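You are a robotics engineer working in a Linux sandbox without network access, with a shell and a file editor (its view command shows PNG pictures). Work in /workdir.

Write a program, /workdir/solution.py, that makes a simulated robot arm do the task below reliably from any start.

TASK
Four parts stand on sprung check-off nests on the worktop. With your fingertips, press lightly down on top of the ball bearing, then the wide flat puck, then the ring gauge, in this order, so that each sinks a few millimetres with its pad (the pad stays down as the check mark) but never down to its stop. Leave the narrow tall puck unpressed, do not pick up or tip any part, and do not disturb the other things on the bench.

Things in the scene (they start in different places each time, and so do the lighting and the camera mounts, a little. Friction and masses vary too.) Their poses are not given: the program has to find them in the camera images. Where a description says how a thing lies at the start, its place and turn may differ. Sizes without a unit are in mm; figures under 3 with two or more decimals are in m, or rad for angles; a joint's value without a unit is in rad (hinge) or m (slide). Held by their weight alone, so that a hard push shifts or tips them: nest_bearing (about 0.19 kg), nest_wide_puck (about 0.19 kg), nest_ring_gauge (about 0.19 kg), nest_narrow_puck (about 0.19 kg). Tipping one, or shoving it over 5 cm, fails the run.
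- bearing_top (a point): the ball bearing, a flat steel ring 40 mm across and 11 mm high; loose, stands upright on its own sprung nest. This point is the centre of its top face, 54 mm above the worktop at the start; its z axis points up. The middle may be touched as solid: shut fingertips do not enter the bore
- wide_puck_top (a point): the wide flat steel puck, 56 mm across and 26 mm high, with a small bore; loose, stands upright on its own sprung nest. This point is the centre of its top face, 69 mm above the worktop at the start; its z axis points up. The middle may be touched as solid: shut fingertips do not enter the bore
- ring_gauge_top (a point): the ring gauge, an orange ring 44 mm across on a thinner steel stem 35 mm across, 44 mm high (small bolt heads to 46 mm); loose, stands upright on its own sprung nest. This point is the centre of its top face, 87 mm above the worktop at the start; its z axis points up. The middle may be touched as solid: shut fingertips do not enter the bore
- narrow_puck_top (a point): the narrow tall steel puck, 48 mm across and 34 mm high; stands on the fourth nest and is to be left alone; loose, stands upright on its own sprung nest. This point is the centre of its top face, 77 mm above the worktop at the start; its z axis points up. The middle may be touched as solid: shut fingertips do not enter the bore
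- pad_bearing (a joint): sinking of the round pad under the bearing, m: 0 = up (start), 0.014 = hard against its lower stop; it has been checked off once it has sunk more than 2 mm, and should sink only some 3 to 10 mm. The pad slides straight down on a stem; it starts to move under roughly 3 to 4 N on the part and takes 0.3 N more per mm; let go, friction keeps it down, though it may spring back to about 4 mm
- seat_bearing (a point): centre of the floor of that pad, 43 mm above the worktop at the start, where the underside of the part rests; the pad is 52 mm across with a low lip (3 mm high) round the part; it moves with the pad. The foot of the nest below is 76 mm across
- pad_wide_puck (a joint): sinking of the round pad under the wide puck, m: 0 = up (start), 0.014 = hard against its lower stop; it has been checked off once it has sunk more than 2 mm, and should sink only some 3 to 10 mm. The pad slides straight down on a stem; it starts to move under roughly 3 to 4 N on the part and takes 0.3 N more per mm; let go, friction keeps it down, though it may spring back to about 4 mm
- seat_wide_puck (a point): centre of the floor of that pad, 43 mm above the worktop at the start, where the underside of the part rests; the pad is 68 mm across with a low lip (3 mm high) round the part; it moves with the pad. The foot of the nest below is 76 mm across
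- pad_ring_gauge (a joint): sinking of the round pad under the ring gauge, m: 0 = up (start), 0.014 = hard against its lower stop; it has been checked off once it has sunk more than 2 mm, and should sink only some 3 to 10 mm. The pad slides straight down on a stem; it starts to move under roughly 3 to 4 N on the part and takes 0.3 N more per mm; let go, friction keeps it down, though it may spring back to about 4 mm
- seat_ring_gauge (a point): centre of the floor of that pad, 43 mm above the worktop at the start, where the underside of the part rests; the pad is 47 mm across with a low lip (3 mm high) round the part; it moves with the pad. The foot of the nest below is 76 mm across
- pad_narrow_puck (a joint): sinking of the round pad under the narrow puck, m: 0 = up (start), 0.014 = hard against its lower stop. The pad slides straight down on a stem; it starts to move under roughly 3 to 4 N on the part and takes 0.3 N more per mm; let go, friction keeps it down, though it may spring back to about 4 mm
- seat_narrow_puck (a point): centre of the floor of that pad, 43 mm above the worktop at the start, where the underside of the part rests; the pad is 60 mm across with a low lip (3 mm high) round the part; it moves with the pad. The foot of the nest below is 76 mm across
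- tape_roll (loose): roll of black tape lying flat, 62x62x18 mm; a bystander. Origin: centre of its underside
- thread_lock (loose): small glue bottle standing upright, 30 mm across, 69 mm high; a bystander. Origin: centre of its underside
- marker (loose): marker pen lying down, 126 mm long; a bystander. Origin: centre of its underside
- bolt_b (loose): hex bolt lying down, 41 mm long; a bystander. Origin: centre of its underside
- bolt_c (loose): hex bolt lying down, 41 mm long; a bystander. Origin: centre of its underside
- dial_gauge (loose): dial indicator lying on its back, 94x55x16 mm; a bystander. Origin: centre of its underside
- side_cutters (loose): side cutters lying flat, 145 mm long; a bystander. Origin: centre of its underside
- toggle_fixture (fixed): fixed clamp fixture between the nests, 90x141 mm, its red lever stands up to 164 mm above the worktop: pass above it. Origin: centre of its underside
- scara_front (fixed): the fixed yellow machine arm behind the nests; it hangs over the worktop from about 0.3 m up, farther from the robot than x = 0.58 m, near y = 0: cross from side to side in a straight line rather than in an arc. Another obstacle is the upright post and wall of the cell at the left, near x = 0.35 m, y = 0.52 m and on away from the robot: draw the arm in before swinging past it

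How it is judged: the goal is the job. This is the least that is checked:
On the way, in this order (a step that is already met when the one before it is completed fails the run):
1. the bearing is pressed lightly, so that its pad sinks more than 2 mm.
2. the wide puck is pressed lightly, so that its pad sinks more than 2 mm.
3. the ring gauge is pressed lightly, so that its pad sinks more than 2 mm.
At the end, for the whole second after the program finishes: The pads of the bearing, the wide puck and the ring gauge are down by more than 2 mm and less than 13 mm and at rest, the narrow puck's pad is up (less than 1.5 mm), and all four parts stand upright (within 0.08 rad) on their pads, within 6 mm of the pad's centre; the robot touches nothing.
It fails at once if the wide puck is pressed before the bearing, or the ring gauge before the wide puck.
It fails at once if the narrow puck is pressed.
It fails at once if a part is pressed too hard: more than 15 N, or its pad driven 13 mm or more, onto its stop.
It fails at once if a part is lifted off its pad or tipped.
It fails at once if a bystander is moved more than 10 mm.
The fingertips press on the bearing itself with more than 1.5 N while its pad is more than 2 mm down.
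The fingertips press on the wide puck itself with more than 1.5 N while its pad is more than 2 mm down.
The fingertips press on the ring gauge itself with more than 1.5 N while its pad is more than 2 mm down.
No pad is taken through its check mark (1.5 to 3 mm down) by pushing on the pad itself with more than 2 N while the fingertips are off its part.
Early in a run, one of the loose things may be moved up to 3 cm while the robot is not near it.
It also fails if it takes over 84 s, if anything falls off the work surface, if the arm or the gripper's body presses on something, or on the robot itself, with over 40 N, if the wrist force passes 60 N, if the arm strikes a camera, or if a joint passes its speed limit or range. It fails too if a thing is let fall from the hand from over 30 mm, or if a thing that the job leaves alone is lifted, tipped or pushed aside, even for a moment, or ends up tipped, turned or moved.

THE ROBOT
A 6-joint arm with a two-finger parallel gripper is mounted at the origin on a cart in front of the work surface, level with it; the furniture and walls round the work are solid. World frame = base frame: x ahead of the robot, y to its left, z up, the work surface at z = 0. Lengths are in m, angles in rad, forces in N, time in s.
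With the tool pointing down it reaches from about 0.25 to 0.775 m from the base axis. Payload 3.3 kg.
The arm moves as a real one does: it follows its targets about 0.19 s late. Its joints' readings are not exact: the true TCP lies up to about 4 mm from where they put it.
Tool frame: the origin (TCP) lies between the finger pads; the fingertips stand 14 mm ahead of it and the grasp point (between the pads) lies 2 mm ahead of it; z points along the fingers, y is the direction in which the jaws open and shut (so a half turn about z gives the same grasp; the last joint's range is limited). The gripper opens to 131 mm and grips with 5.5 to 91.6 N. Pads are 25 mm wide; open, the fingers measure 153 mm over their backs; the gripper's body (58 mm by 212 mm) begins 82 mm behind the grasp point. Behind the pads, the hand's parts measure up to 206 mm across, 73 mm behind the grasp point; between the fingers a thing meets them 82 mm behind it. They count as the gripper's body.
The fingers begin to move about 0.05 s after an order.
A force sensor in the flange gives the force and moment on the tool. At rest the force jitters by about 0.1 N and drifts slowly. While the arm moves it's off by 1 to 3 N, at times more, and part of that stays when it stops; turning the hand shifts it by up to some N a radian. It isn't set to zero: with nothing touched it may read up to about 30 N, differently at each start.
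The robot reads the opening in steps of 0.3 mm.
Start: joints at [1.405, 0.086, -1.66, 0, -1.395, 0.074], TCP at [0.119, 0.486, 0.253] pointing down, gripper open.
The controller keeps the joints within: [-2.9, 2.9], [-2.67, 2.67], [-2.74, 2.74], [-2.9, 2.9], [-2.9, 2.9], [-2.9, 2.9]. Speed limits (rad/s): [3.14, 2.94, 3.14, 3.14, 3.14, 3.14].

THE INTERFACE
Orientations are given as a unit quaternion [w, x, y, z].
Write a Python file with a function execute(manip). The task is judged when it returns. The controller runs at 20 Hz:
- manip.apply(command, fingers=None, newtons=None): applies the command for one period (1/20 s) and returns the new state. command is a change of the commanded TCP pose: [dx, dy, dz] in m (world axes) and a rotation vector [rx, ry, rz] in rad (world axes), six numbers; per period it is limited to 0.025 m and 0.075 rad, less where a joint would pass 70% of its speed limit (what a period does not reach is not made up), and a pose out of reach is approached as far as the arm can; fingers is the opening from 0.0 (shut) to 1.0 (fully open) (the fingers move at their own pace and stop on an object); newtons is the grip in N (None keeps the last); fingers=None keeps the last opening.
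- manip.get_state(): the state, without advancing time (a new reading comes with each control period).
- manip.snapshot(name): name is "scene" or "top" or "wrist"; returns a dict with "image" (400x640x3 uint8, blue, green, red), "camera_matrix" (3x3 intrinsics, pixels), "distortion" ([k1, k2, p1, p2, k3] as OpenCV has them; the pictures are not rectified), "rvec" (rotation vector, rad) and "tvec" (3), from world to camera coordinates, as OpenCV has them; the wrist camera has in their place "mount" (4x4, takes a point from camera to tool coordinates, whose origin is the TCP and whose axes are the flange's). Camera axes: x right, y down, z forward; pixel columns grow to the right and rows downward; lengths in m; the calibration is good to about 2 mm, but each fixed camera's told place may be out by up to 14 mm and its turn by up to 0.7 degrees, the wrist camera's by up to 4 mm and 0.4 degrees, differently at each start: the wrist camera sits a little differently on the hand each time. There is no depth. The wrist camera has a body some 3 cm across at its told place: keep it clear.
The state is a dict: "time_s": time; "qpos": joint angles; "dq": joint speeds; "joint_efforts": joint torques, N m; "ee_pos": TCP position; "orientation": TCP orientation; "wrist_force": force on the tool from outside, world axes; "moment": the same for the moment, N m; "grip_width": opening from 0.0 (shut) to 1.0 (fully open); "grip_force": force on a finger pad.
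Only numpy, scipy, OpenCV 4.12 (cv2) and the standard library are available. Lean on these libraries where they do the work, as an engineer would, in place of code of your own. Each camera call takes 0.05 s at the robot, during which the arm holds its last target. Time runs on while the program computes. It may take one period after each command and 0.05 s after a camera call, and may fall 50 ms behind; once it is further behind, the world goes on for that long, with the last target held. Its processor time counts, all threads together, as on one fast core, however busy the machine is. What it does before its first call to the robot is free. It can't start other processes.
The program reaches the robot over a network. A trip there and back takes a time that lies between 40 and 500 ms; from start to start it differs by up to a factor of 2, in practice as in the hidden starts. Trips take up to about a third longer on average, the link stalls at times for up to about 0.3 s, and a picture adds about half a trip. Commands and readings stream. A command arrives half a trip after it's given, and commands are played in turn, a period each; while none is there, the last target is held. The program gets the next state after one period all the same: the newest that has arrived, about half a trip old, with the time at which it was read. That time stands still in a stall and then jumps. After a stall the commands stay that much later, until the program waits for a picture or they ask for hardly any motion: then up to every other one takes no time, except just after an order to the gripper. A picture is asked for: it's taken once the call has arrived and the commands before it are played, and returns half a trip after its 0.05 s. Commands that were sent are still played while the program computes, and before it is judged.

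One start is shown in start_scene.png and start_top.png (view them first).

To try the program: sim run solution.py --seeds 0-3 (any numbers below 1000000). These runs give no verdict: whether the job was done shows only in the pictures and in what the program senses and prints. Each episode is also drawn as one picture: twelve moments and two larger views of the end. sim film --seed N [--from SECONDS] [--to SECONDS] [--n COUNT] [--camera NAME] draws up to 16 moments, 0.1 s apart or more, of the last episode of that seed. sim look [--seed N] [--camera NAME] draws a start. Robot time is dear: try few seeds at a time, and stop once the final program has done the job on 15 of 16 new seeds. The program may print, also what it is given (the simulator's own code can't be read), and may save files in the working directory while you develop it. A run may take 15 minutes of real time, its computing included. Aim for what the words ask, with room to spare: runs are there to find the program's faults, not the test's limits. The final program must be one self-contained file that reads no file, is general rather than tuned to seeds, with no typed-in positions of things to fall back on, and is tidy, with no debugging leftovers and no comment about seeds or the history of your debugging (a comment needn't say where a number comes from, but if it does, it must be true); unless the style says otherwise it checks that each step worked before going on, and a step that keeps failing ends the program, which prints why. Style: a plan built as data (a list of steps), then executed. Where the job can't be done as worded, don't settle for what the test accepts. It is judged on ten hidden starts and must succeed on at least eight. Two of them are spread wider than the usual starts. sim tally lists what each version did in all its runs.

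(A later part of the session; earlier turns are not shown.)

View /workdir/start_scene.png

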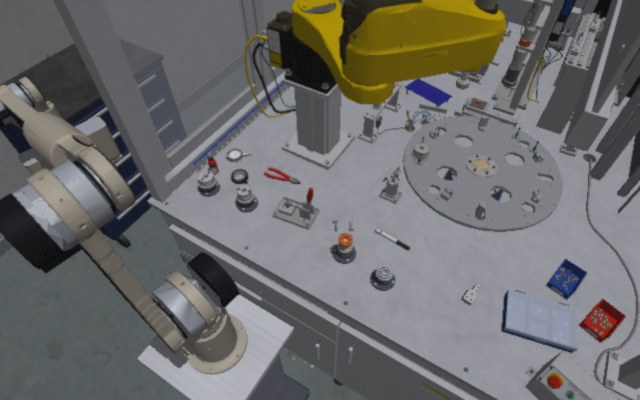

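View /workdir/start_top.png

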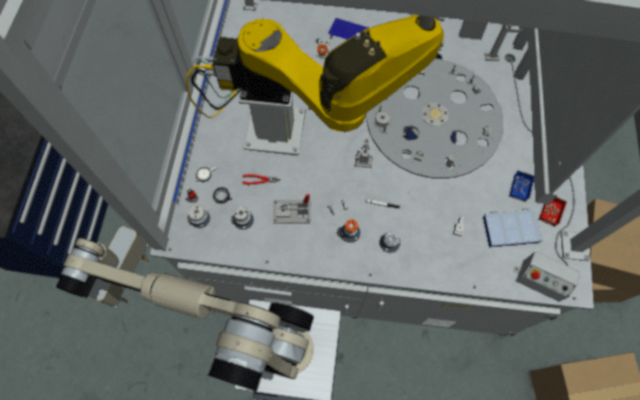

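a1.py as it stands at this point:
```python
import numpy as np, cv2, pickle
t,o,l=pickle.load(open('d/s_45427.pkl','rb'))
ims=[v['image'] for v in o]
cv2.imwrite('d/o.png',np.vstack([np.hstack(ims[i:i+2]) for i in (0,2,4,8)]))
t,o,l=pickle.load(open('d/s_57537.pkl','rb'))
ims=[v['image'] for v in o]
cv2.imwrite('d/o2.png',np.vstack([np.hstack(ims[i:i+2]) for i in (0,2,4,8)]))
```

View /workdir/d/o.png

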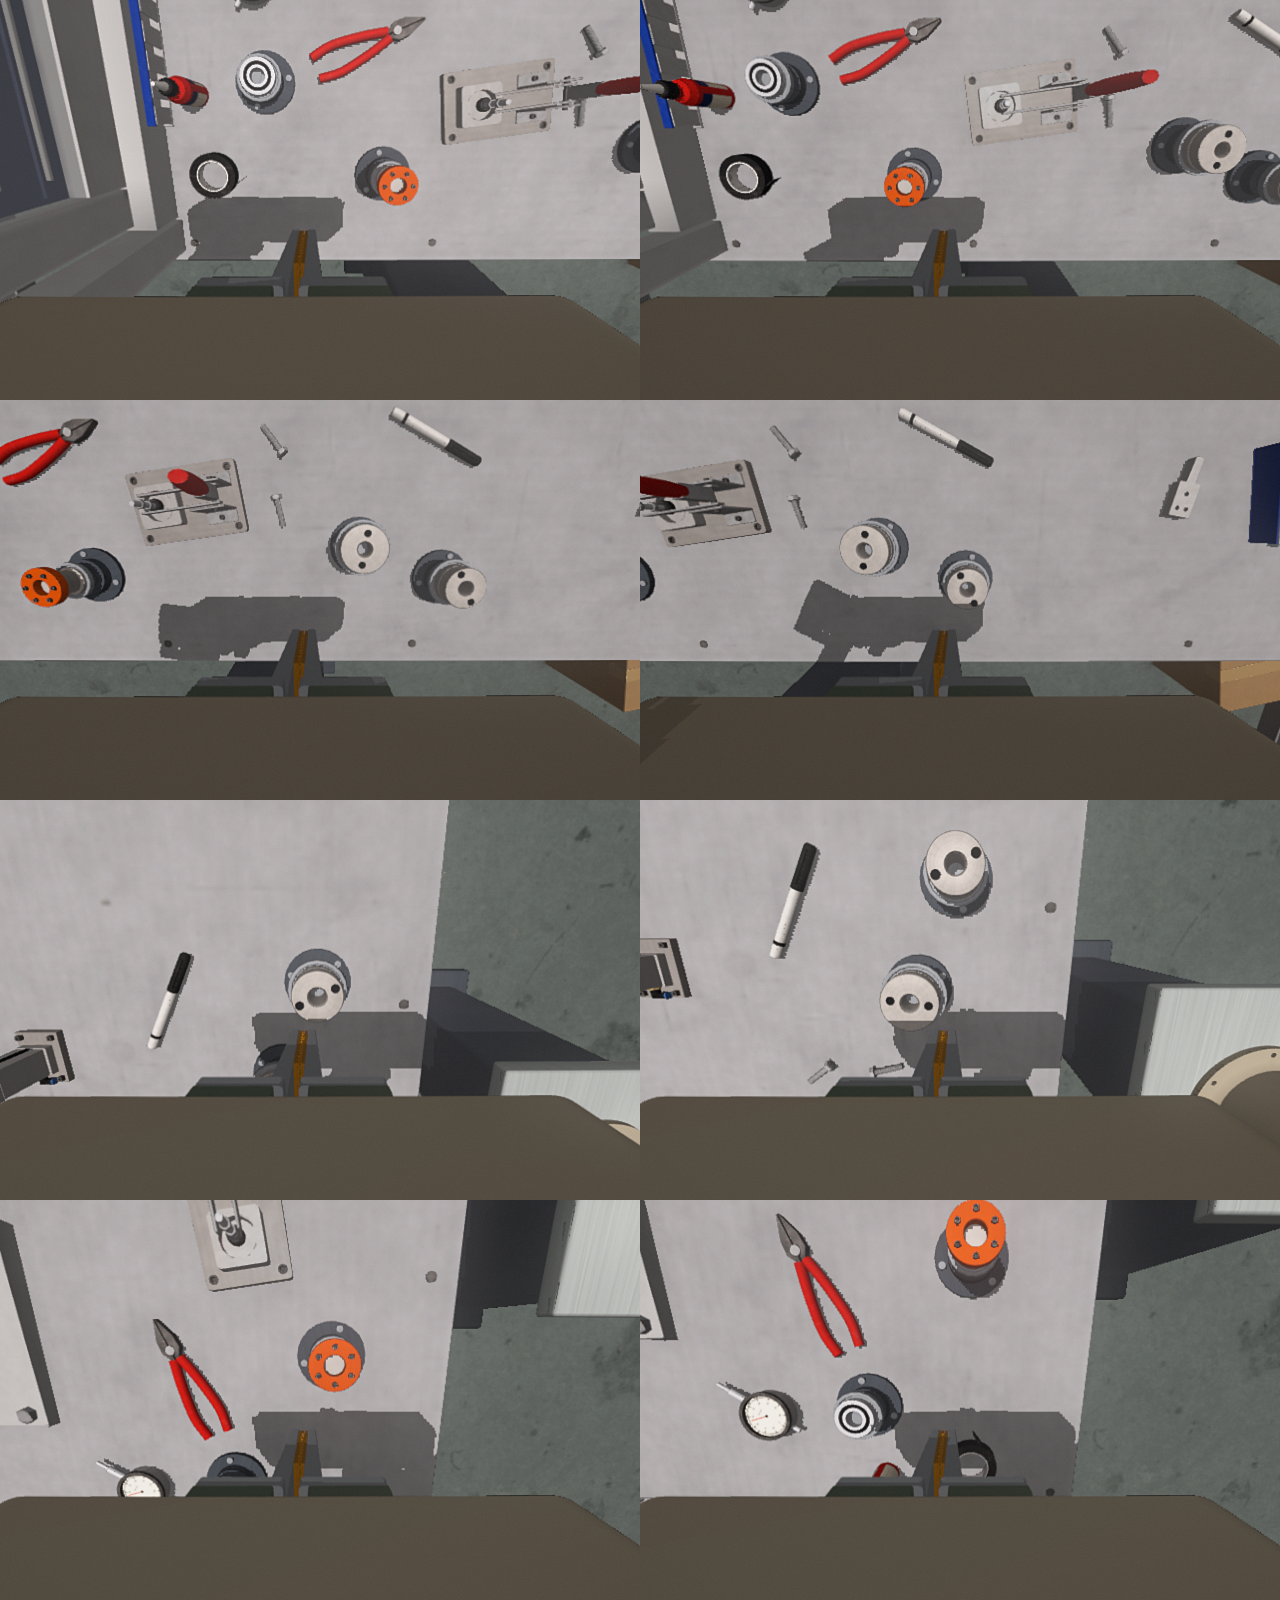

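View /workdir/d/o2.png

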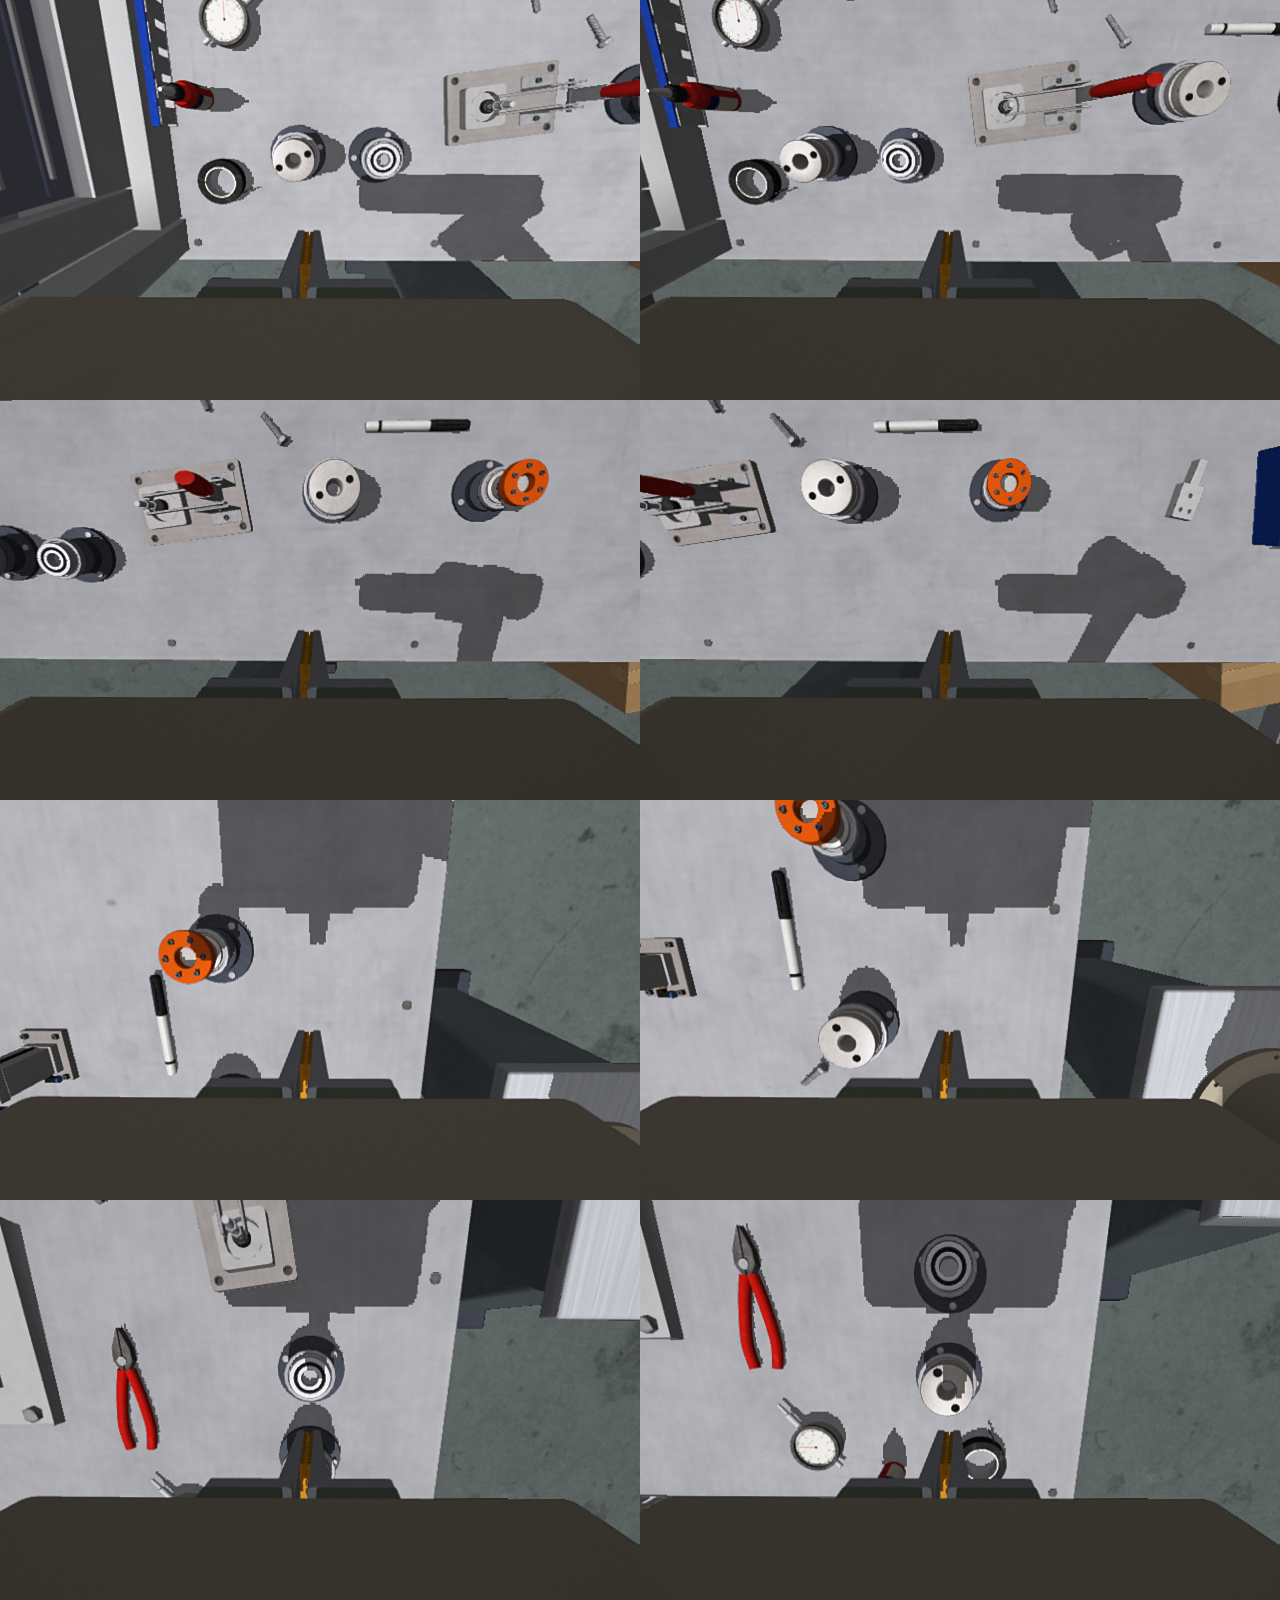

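```bash
cd /workdir; cat > lib.py <<'E'
import numpy as np, cv2, pickle
from scipy.spatial.transform import Rotation as Rot
def cam(v):
    s=v['state']; w,x,y,z=s['orientation']; T=np.eye(4); T[:3,:3]=Rot.from_quat([x,y,z,w]).as_matrix(); T[:3,3]=s['ee_pos']
    return T@v['mount']
def proj(v,P):
    T=np.linalg.inv(cam(v))
    return cv2.projectPoints(P.reshape(-1,3),cv2.Rodrigues(T[:3,:3])[0],T[:3,3],v['camera_matrix'],v['distortion'])[0].reshape(*P.shape[:-1],2)
def back(v,uv,z):
    n=cv2.undistortPoints(np.array([[uv]],float),v['camera_matrix'],v['distortion']).ravel(); T=cam(v); d=T[:3,:3]@np.r_[n,1]
    return T[:3,3]+d*(z-T[2,3])/d[2]
def patch(v,c,z,half=0.05,res=0.00025):
    a=np.arange(-half,half,res); X,Y=np.meshgrid(c[0]-a,c[1]-a,indexing='ij')
    uv=proj(v,np.stack([X,Y,X*0+z],-1)).astype('f4')
    return cv2.remap(v['image'],uv[...,0],uv[...,1],cv2.INTER_CUBIC)
E
cat > a2.py <<'E'
from lib import *
A=pickle.load(open('d/s_45427.pkl','rb'))[1];B=pickle.load(open('d/s_57537.pkl','rb'))[1]
L=[(A[9],(214,219),.054),(A[5],(269,201),.069),(A[5],(315,63),.077),(A[8],(335,165),.087),(B[8],(310,178),.054),(B[5],(206,243),.069),(B[9],(307,190),.077),(B[4],(187,156),.087),(A[0],(257,75),.054),(A[2],(365,149),.069),(A[2],(466,188),.077),(B[9],(308,66),.054)]
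ims=[]
for v,uv,z in L:
    c=back(v,uv,z); print(c); im=patch(v,c,z)
    for k in range(-8,9): cv2.line(im,(200+k*20,198),(200+k*20,202+4*(k%2==0)),(0,255,0))
    ims.append(im)
cv2.imwrite('d/o.png',np.vstack([np.hstack(ims[i:i+4]) for i in (0,4,8)]))
ims=[]
for f in ('45427','57537','84536'):
  for i in (0,5):
    v=pickle.load(open('d/s_%s.pkl'%f,'rb'))[1][i]
    im=cv2.resize(v['image'][215:305,265:345],None,fx=6,fy=6,interpolation=cv2.INTER_CUBIC)
    M=np.linalg.inv(v['mount'])
    for p in [(.0125,0,.014),(0,0,.014),(.0125,0,-.011),(.0125,.005,.014),(.0125,-.005,.014)]:
        q=M@np.r_[p,1]; u=v['camera_matrix']@q[:3]/q[2]; cv2.circle(im,(int((u[0]-265+.5)*6),int((u[1]-215+.5)*6)),2,(0,255,0),-1)
    ims.append(im)
  print(v['mount'][:3,3])
cv2.imwrite('d/o2.png',np.vstack([np.hstack(ims[0::2]),np.hstack(ims[1::2])]))
E
python3 a2.py
```

View /workdir/d/o.png

View /workdir/d/o2.png

```text
[0.51984697 0.35990339 0.054     ]
[ 0.43995322 -0.16338219  0.069     ]
[ 0.39598781 -0.28007972  0.077     ]
[0.39963132 0.20090206 0.087     ]
[0.42205553 0.21820021 0.054     ]
[ 0.50378195 -0.1207038   0.069     ]
[0.42402621 0.32427843 0.077     ]
[ 0.50366212 -0.31682862  0.087     ]
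[0.5157028  0.36257469 0.054     ]
[ 0.43530697 -0.15912208  0.069     ]
[ 0.39152225 -0.27688067  0.077     ]
[0.42278194 0.21774473 0.054     ]
[ 0.08269117  0.00756496 -0.16955442]
[ 0.08268617  0.00755833 -0.16955676]
[ 0.08268943  0.0075629  -0.1695531 ]
```

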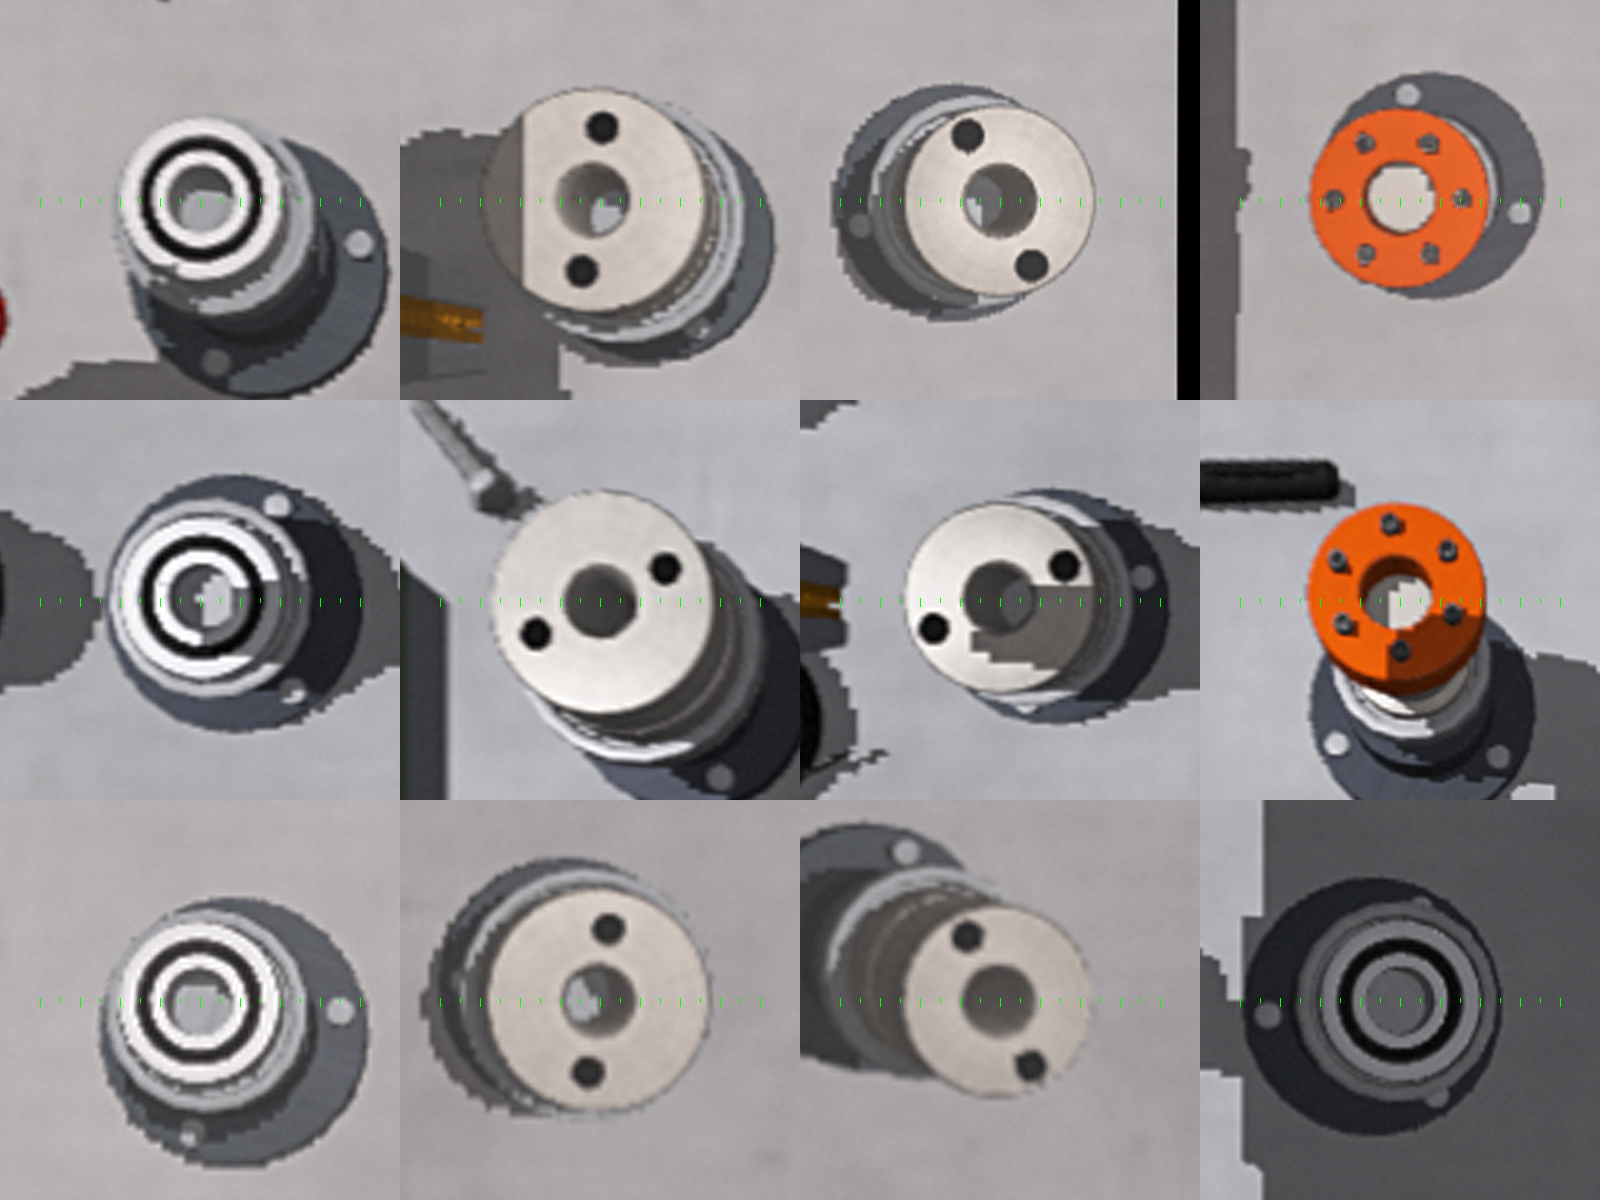

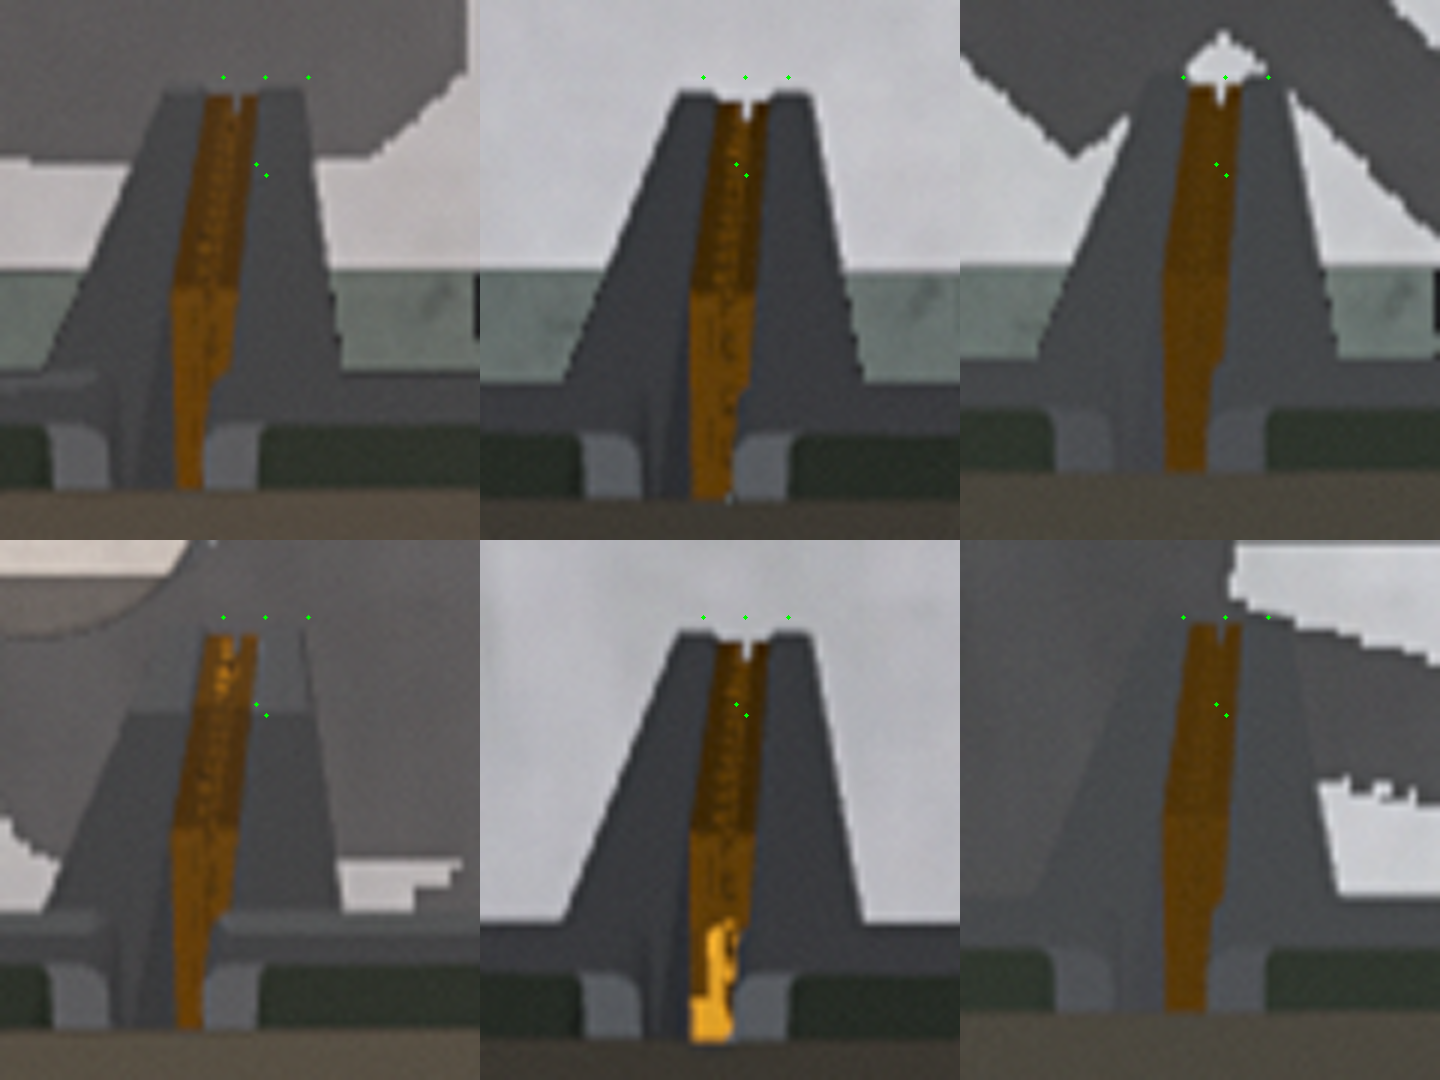

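```bash
cd /workdir; sim film --seed 2 --from 11 --to 21 --n 6 --camera scene; cat > a3.py <<'E'
from lib import *
o=pickle.load(open('d/p0.pkl','rb'))
def pr(s,P): return cv2.projectPoints(np.array(P,float),s['rvec'],s['tvec'],s['camera_matrix'],s['distortion'])[0].reshape(-1,2)
ims=[]
for n in ('top','scene'):
    s=o[n]; im=cv2.resize(s['image'],None,fx=2,fy=2,interpolation=cv2.INTER_CUBIC)
    for z,c in ((.3,(0,0,255)),):
        for y in np.arange(-.2,.21,.1):
            for x in (.5,.58,.66):
                u=pr(s,[[x,y,z]])[0]*2; cv2.circle(im,tuple(u.astype(int)),3,c,-1)
    for p in ([.35,.52],[.27,.52],[.6,.52]):
        u=(pr(s,[p+[0],p+[.5]])*2).astype(int); cv2.line(im,tuple(u[0]),tuple(u[1]),(0,255,0))
    ims.append(im)
cv2.imwrite('d/o.png',np.vstack(ims))
E
python3 a3.py
```

View /workdir/d/o.png

View /workdir/pics/film_4_2.png

```text
picture: /workdir/pics/part_0_2.png
```

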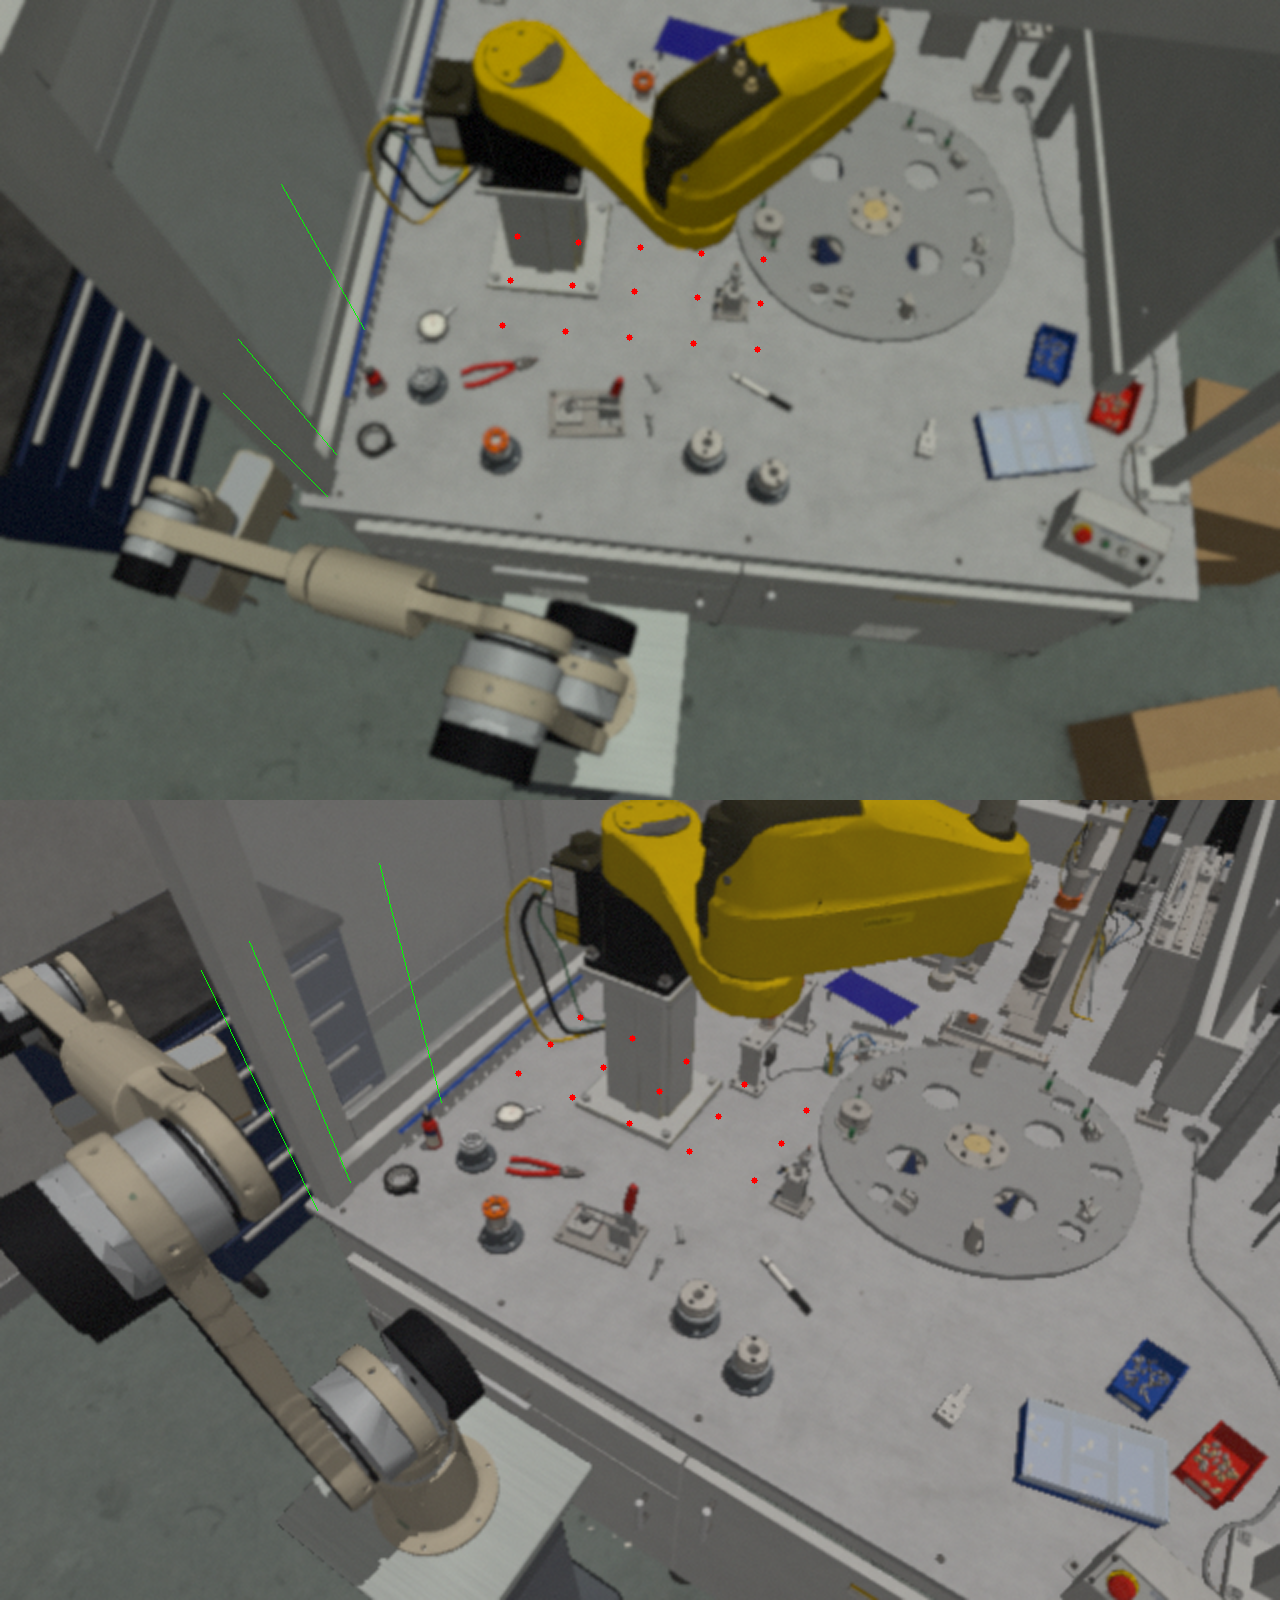

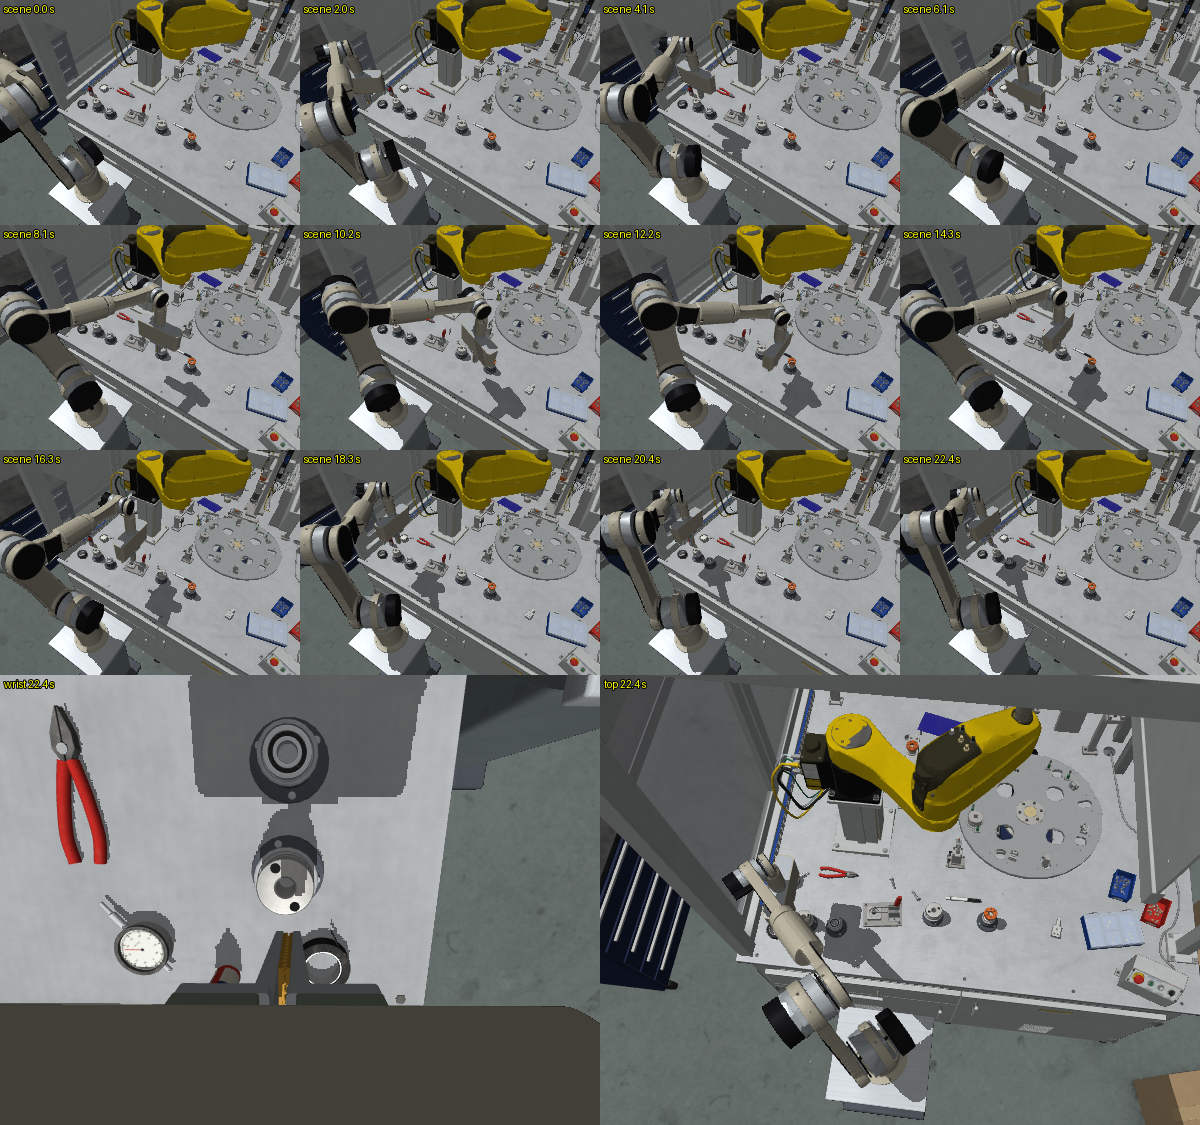

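```bash
cd /workdir; cat > solution.py <<'E'
"""Press the bearing, the wide puck and the ring gauge down on their check-off nests.

The parts are found with the wrist camera, as sets of concentric circles at known
heights. Each is pressed with the shut fingertips to a set depth below the height at
which the force sensor first feels it.
"""
from collections import namedtuple
from itertools import product

import cv2
import numpy as np
from scipy import ndimage
from scipy.spatial.transform import Rotation

# A circle on a top face: its radius, and +1 if the picture gets brighter outwards
# across it, -1 if darker, 0 if that depends on the background.
Part = namedtuple("Part", "top circles orange")
PARTS = {
    "bearing": Part(0.054, ((0.020, 0), (0.0155, 1), (0.0122, -1), (0.0085, 1)), False),
    "wide puck": Part(0.069, ((0.028, 0), (0.009, 1)), False),
    "ring gauge": Part(0.087, ((0.022, -1), (0.009, 1)), True),
    "narrow puck": Part(0.077, ((0.024, 0), (0.009, 1)), False),
}

PERIOD = 0.05
FINGERTIP = 0.014            # how far the fingertips stand ahead of the TCP
PAD_CORNER = (0.0125, 0.0, 0.012)   # tip of the orange pads on the camera's side, tool frame
HAND_ROW = 275               # the hand hides the wrist picture from this row down

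SURVEY_AREA = ((0.29, 0.63), (-0.46, 0.50))
SURVEY_YAW = 0.0             # the wide side of the picture runs along the row of nests
WORK_YAW = -np.pi / 2        # the hand's narrow side faces the wall and the lever
LANE_X, LANE_Z = 0.40, 0.22  # crossing lane: over the lever, short of the yellow arm
LEVER_Y = 0.05               # the lane is taken to get from one side of this to the other
LOOK_OFFSET = np.array([-0.05, 0.015])   # keeps the fingers out of a close look
LOOK_Z = 0.15
CLEAR_Z = 0.125              # the fingertips pass over every part

MIN_SCORE = 0.45             # least circle match that counts as a part
APPROACH_GAP = 0.010         # the feeling for a part starts this far above its top
SEARCH_DEPTH = 0.007         # and ends this far below it
CREEP_SPEED = 0.006
MAX_LEAD = 0.004             # the command never runs further ahead of the last reading
TOUCH_FORCE = 1.5
HOLD_FORCE = 2.5             # least force with which a sunk pad pushes back
MAX_FORCE = 10.0
PRESS_DEPTH = 0.0065
CHECK_DEPTH = 0.0025         # a checked-off part no longer reaches fingertips this deep
ATTEMPTS = 3


class StepFailed(Exception):
    """A step did not have the effect it should have."""


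# ---------------------------------------------------------------- arm

def pointing_down(yaw):
    return Rotation.from_euler("z", yaw) * Rotation.from_euler("x", np.pi)


def tool_rotation(state):
    w, x, y, z = state["orientation"]
    return Rotation.from_quat([x, y, z, w])


class Arm:
    """Streams motions with the fingers shut and keeps track of the commanded pose."""

    def __init__(self, manip):
        self.manip = manip
        self.state = manip.get_state()
        self.target = np.array(self.state["ee_pos"], float)
        self.rotation = tool_rotation(self.state)

    @property
    def height(self):
        return self.state["ee_pos"][2]

    def step(self, shift=(0.0, 0.0, 0.0), turn=(0.0, 0.0, 0.0)):
        self.state = self.manip.apply(np.r_[shift, turn], fingers=0.0, newtons=20.0)
        self.target = self.target + shift
        self.rotation = Rotation.from_rotvec(turn) * self.rotation

    def move(self, position, yaw=WORK_YAW, speed=0.25):
        """Straight move with a smooth start and stop; speed is the peak speed."""
        shift = np.asarray(position) - self.target
        turn = (pointing_down(yaw) * self.rotation.inv()).as_rotvec()
        seconds = np.pi / 2 * max(np.linalg.norm(shift) / speed, np.linalg.norm(turn) / 1.2, 0.25)
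        phase = np.linspace(0, np.pi, int(np.ceil(seconds / PERIOD)) + 1)
        for share in np.diff(-np.cos(phase) / 2):
            self.step(shift * share, turn * share)

    def move_vertically(self, z, speed=0.25):
        self.move([*self.target[:2], z], speed=speed)

    def settle(self, tolerance=0.004):
        """Wait until fresh readings show the arm at rest at its target."""
        still = 0
        for _ in range(80):
            read_at = self.state["time_s"]
            self.step()
            if self.state["time_s"] > read_at:
                arrived = np.linalg.norm(self.state["ee_pos"] - self.target) < tolerance
                still = still + 1 if arrived and np.abs(self.state["dq"]).max() < 0.01 else 0
            if still >= 3:
                return
        raise StepFailed("the arm does not come to rest at its target")

    def picture(self):
        self.settle()
        shot = self.manip.snapshot("wrist")
        self.state = self.manip.get_state()
        return View(shot, self.state)


# ---------------------------------------------------------------- vision

class View:
    """A wrist picture with the pose from which it was taken."""

    def __init__(self, shot, state):
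        self.image = shot["image"]
        self.intrinsics = np.asarray(shot["camera_matrix"], float)
        self.distortion = np.asarray(shot["distortion"], float)
        self.mount = np.asarray(shot["mount"], float)
        self.tool = np.eye(4)
        self.tool[:3, :3] = tool_rotation(state).as_matrix()
        self.tool[:3, 3] = state["ee_pos"]

    def mount_error(self):
        """Camera shift (camera axes) that puts the finger pads where they are seen, or None."""
        corner = (np.linalg.inv(self.mount) @ np.r_[PAD_CORNER, 1])[:3]
        told = cv2.projectPoints(corner, np.zeros(3), np.zeros(3),
                                 self.intrinsics, self.distortion)[0].ravel()
        left, top = np.round(told).astype(int) - 18
        hsv = cv2.cvtColor(self.image[top:top + 45, left:left + 37], cv2.COLOR_BGR2HSV)
        pads = cv2.inRange(hsv, (13, 130, 25), (28, 255, 255)) > 0
        rows = np.flatnonzero(pads.sum(axis=1) >= 4)
        if len(rows) < 10 or rows[0] == 0:
            return None
        seen = np.array([left + np.nonzero(pads[rows[0]:rows[0] + 4])[1].mean(),
                         top + rows[0] - 0.5])
        return np.r_[(told - seen) * corner[2] / self.intrinsics[0, 0], 0.0]

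    def rectify(self, origin, shape, cell, z, mount_error):
        """The picture on a grid at height z (rows along x, columns along y), and what is seen."""
        mount = self.mount.copy()
        mount[:3, 3] += mount[:3, :3] @ mount_error
        grid = np.array([[0, cell, origin[0]], [cell, 0, origin[1]], [0, 0, z], [0, 0, 1]])
        grid_to_ray = (np.linalg.inv(self.tool @ mount) @ grid)[:3]
        u, v = cv2.initUndistortRectifyMap(self.intrinsics, self.distortion, np.eye(3),
                                           np.linalg.inv(grid_to_ray), shape[::-1], cv2.CV_32F)
        seen = (u > 2) & (u < self.image.shape[1] - 3) & (v > 2) & (v < HAND_ROW)
        return cv2.remap(self.image, u, v, cv2.INTER_LINEAR, borderMode=cv2.BORDER_REPLICATE), seen


def edge_directions(image, orange, cell):
    """Gradient as a complex number of size 0 to 1, little affected by shadow and contrast."""
    log = np.log(image.astype(np.float32) + 12)
    channel = log[..., 2] - log[..., 0] if orange else log.mean(axis=2)
    channel = cv2.GaussianBlur(channel, (0, 0), 0.0006 / cell)
    gradient = (cv2.Scharr(channel, cv2.CV_32F, 1, 0) + 1j * cv2.Scharr(channel, cv2.CV_32F, 0, 1))
    gradient *= 0.001 / cell / 32
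    return gradient / np.hypot(np.abs(gradient), 0.15 if orange else 0.04)


def circle_match(edges, radius, polarity, cell):
    """For every centre, how well the edges follow a circle round it: 1 = all the way."""
    reach = int((radius + 0.003) / cell)
    rows, columns = np.mgrid[-reach:reach + 1, -reach:reach + 1]
    ring = np.exp(-0.5 * ((np.hypot(rows, columns) * cell - radius) / 0.0006) ** 2)
    outward = np.exp(1j * np.arctan2(rows, columns))
    if polarity:
        kernel = polarity * outward * ring / ring.sum()
    else:
        kernel = outward ** 2 * ring / ring.sum()
        edges = edges ** 2 / (np.abs(edges) + 1e-6)
    return sum(cv2.filter2D(np.float32(take(edges)), -1, np.float32(take(kernel)),
                            borderType=cv2.BORDER_CONSTANT) for take in (np.real, np.imag))


def part_match(view, part, origin, shape, cell, mount_error):
    """Match of a part's top face at every grid cell, and the cells where it is in full view."""
    image, seen = view.rectify(origin, shape, cell, part.top, mount_error)
    edges = edge_directions(image, part.orange, cell) * seen
    matches = [circle_match(edges, radius, polarity, cell) for radius, polarity in part.circles]
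    score = (np.mean(matches, axis=0) + np.min(matches, axis=0)) / 2
    in_view = cv2.distanceTransform(np.uint8(seen), cv2.DIST_L2, 3) * cell > part.circles[0][0]
    return score, in_view


def peaks(score, origin, cell, count):
    """The best separate maxima of a score map as (score, xy)."""
    tops = np.argwhere(score == ndimage.maximum_filter(score, size=int(0.04 / cell)))
    best = tops[np.argsort(-score[tuple(tops.T)])[:count]]
    return [(float(score[tuple(index)]), origin + index * cell) for index in best]


def find_parts(views, mount_error):
    """Give each part its own place so that together they match the views best."""
    cell = 0.001
    origin, end = np.array(SURVEY_AREA).T
    shape = tuple(int(n) for n in (end - origin) / cell)
    candidates = []
    for part in PARTS.values():
        total, weight = np.zeros(shape), np.zeros(shape)
        for view in views:
            score, in_view = part_match(view, part, origin, shape, cell, mount_error)
            # The views disagree by a few millimetres; those from straight above count most.
            score = cv2.GaussianBlur(cv2.dilate(score, np.ones((5, 5))), (0, 0), 1)
            aside = origin[1] + cell * np.arange(shape[1]) - view.tool[1, 3]
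            trust = in_view * np.exp(-0.5 * (aside / 0.13) ** 2)
            total += trust * score
            weight += trust
        candidates.append(peaks(total / (weight + 0.05), origin, cell, 4))

    def apart(choice):
        return all(np.linalg.norm(a[1] - b[1]) > 0.06
                   for i, a in enumerate(choice) for b in choice[:i])

    best = max(filter(apart, product(*candidates)), default=None,
               key=lambda choice: sum(score for score, _ in choice))
    if best is None:
        raise StepFailed("four separate parts are not in sight")
    return dict(zip(PARTS, best))


def inspect(view, around, mount_error):
    """Best (score, xy) of every kind of part within 4 cm of a place."""
    cell, half, border = 0.0005, 150, 70
    origin = around - half * cell
    found = {}
    for name, part in PARTS.items():
        score, _ = part_match(view, part, origin, (2 * half, 2 * half), cell, mount_error)
        found[name] = peaks(score[border:-border, border:-border], origin + border * cell, cell, 1)[0]
    return found
E
cat > a4.py <<'E'
import pickle,glob,time,numpy as np,solution as S
np.set_printoptions(precision=4,suppress=True,linewidth=200)
for f in sorted(glob.glob('d/s_*.pkl')):
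    o=pickle.load(open(f,'rb'))[1]; V=[S.View(v,v['state']) for v in o]
    E=[v.mount_error() for v in V]; print(f,[None if e is None else np.round(e[:2]*1e3,1).tolist() for e in E])
    e=np.median([x for x in E[:4] if x is not None],axis=0)
    op=S.peaks
    def pk(*a):
        r=op(*a)
        if a[-1]>1: print('   ',[(round(s,2),p.round(3).tolist()) for s,p in r])
        return r
    S.peaks=pk
    t=time.process_time(); r=S.find_parts(V[:4],e); print(time.process_time()-t); S.peaks=op
    for n,(s,p) in r.items():
        print(n,round(s,2),p)
        for v in V[4:]:
            d=p-v.tool[:2,3]
            if abs(d[0])<.12 and -.14<d[1]<.02:
                q=S.inspect(v,p,e); print('      ',d,(q[n][1]-p)*1e3,{k:round(x[0],2) for k,x in q.items()})
E
python3 a4.py
```

```text
d/s_45427.pkl [[3.9, -1.4], [4.0, -1.4], [3.9, -1.4], [3.9, -1.4], [3.9, -1.4], [3.9, -1.4], [3.9, -1.4], [3.9, -1.4], [3.9, -1.4], [3.9, -1.4]]
    [(0.87, [0.517, 0.359]), (0.15, [0.482, 0.09]), (0.15, [0.403, 0.419]), (0.14, [0.399, -0.287])]
    [(0.73, [0.437, -0.162]), (0.53, [0.392, -0.281]), (0.35, [0.515, 0.356]), (0.27, [0.41, 0.202])]
    [(0.89, [0.397, 0.202]), (0.31, [0.501, 0.443]), (0.14, [0.529, 0.276]), (0.13, [0.515, 0.415])]
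    [(0.73, [0.392, -0.279]), (0.46, [0.438, -0.163]), (0.39, [0.513, 0.354]), (0.31, [0.412, 0.2])]
1.5422925579999998
bearing 0.87 [0.517 0.359]
       [0.0968 0.009 ] [-1. -1.] {'bearing': 0.91, 'wide puck': 0.35, 'ring gauge': 0.05, 'narrow puck': 0.31}
wide puck 0.73 [ 0.437 -0.162]
       [ 0.0369 -0.0119] [-1.  -1.5] {'bearing': 0.16, 'wide puck': 0.74, 'ring gauge': 0.1, 'narrow puck': 0.5}
       [ 0.0371 -0.0122] [-2. -1.] {'bearing': 0.17, 'wide puck': 0.81, 'ring gauge': 0.07, 'narrow puck': 0.49}
ring gauge 0.89 [0.397 0.202]
       [-0.0032 -0.0479] [-1. -2.] {'bearing': 0.14, 'wide puck': 0.23, 'ring gauge': 0.94, 'narrow puck': 0.3}
       [-0.0232 -0.0484] [-0.5 -2.5] {'bearing': 0.14, 'wide puck': 0.25, 'ring gauge': 0.94, 'narrow puck': 0.35}
narrow puck 0.73 [ 0.392 -0.279]
       [-0.0084 -0.0194] [-1.  -1.5] {'bearing': 0.14, 'wide puck': 0.6, 'ring gauge': 0.07, 'narrow puck': 0.75}
       [-0.0081 -0.1289] [-1. -2.] {'bearing': 0.11, 'wide puck': 0.56, 'ring gauge': 0.07, 'narrow puck': 0.76}
       [-0.0079 -0.1292] [-0. -1.] {'bearing': 0.12, 'wide puck': 0.6, 'ring gauge': 0.07, 'narrow puck': 0.75}
d/s_57537.pkl [[0.5, -2.1], [0.5, -2.1], [0.5, -2.1], [0.5, -2.1], [0.5, -2.1], [0.5, -2.1], [0.5, -2.1], [0.4, -2.1], [0.4, -2.1], [0.5, -2.1]]
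    [(0.83, [0.423, 0.216]), (0.19, [0.397, 0.414]), (0.15, [0.504, -0.312]), (0.14, [0.499, 0.452])]
    [(0.79, [0.504, -0.124]), (0.57, [0.426, 0.323]), (0.39, [0.499, -0.306]), (0.35, [0.425, 0.219])]
    [(0.9, [0.506, -0.317]), (0.26, [0.496, 0.439]), (0.15, [0.536, -0.316]), (0.14, [0.495, -0.345])]
    [(0.76, [0.425, 0.322]), (0.5, [0.501, -0.124]), (0.39, [0.504, -0.304]), (0.39, [0.426, 0.22])]
1.4418859510000002
bearing 0.83 [0.423 0.216]
       [ 0.0229 -0.0339] [-1.5 -0.5] {'bearing': 0.87, 'wide puck': 0.43, 'ring gauge': 0.06, 'narrow puck': 0.48}
       [ 0.0027 -0.0343] [-1.  -0.5] {'bearing': 0.67, 'wide puck': 0.35, 'ring gauge': 0.1, 'narrow puck': 0.4}
       [ 0.0027 -0.1339] [-1.  -0.5] {'bearing': 0.89, 'wide puck': 0.31, 'ring gauge': 0.09, 'narrow puck': 0.32}
wide puck 0.79 [ 0.504 -0.124]
ring gauge 0.9 [ 0.506 -0.317]
       [ 0.1056 -0.0575] [-1.  -0.5] {'bearing': 0.19, 'wide puck': 0.39, 'ring gauge': 0.88, 'narrow puck': 0.4}
narrow puck 0.76 [0.425 0.322]
       [ 0.0047 -0.0279] [-2.  0.] {'bearing': 0.22, 'wide puck': 0.54, 'ring gauge': 0.05, 'narrow puck': 0.75}
d/s_84536.pkl [[1.3, -0.7], [1.2, -0.0], [1.3, -0.7], [1.3, -0.7], [1.3, -0.7], [1.2, -0.0], [1.2, -0.0], [1.2, -0.0], [1.2, -0.0], [1.1, -0.0]]
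    [(0.82, [0.397, 0.209]), (0.24, [0.526, 0.436]), (0.19, [0.438, 0.41]), (0.18, [0.483, 0.09])]
    [(0.67, [0.474, -0.18]), (0.61, [0.502, 0.283]), (0.35, [0.42, -0.291]), (0.32, [0.4, 0.205])]
    [(0.89, [0.413, -0.302]), (0.2, [0.522, 0.426]), (0.14, [0.499, 0.408]), (0.12, [0.307, -0.264])]
    [(0.71, [0.501, 0.282]), (0.47, [0.472, -0.178]), (0.41, [0.419, -0.289]), (0.34, [0.407, 0.207])]
1.4581226140000005
bearing 0.82 [0.397 0.209]
       [-0.0031 -0.0409] [-1.  -2.5] {'bearing': 0.68, 'wide puck': 0.39, 'ring gauge': 0.03, 'narrow puck': 0.33}
       [-0.0233 -0.0414] [-1.5 -3. ] {'bearing': 0.82, 'wide puck': 0.41, 'ring gauge': 0.05, 'narrow puck': 0.32}
wide puck 0.67 [ 0.474 -0.18 ]
       [ 0.0741 -0.0299] [-2. -3.] {'bearing': 0.18, 'wide puck': 0.68, 'ring gauge': 0.05, 'narrow puck': 0.36}
       [ 0.074  -0.0302] [-2.5 -2.5] {'bearing': 0.16, 'wide puck': 0.63, 'ring gauge': 0.05, 'narrow puck': 0.36}
ring gauge 0.89 [ 0.413 -0.302]
       [ 0.0126 -0.0425] [-3. -2.] {'bearing': 0.13, 'wide puck': 0.35, 'ring gauge': 0.95, 'narrow puck': 0.36}
narrow puck 0.71 [0.501 0.282]
       [ 0.0807 -0.0679] [-0.5 -3.5] {'bearing': 0.16, 'wide puck': 0.55, 'ring gauge': 0.13, 'narrow puck': 0.74}
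```

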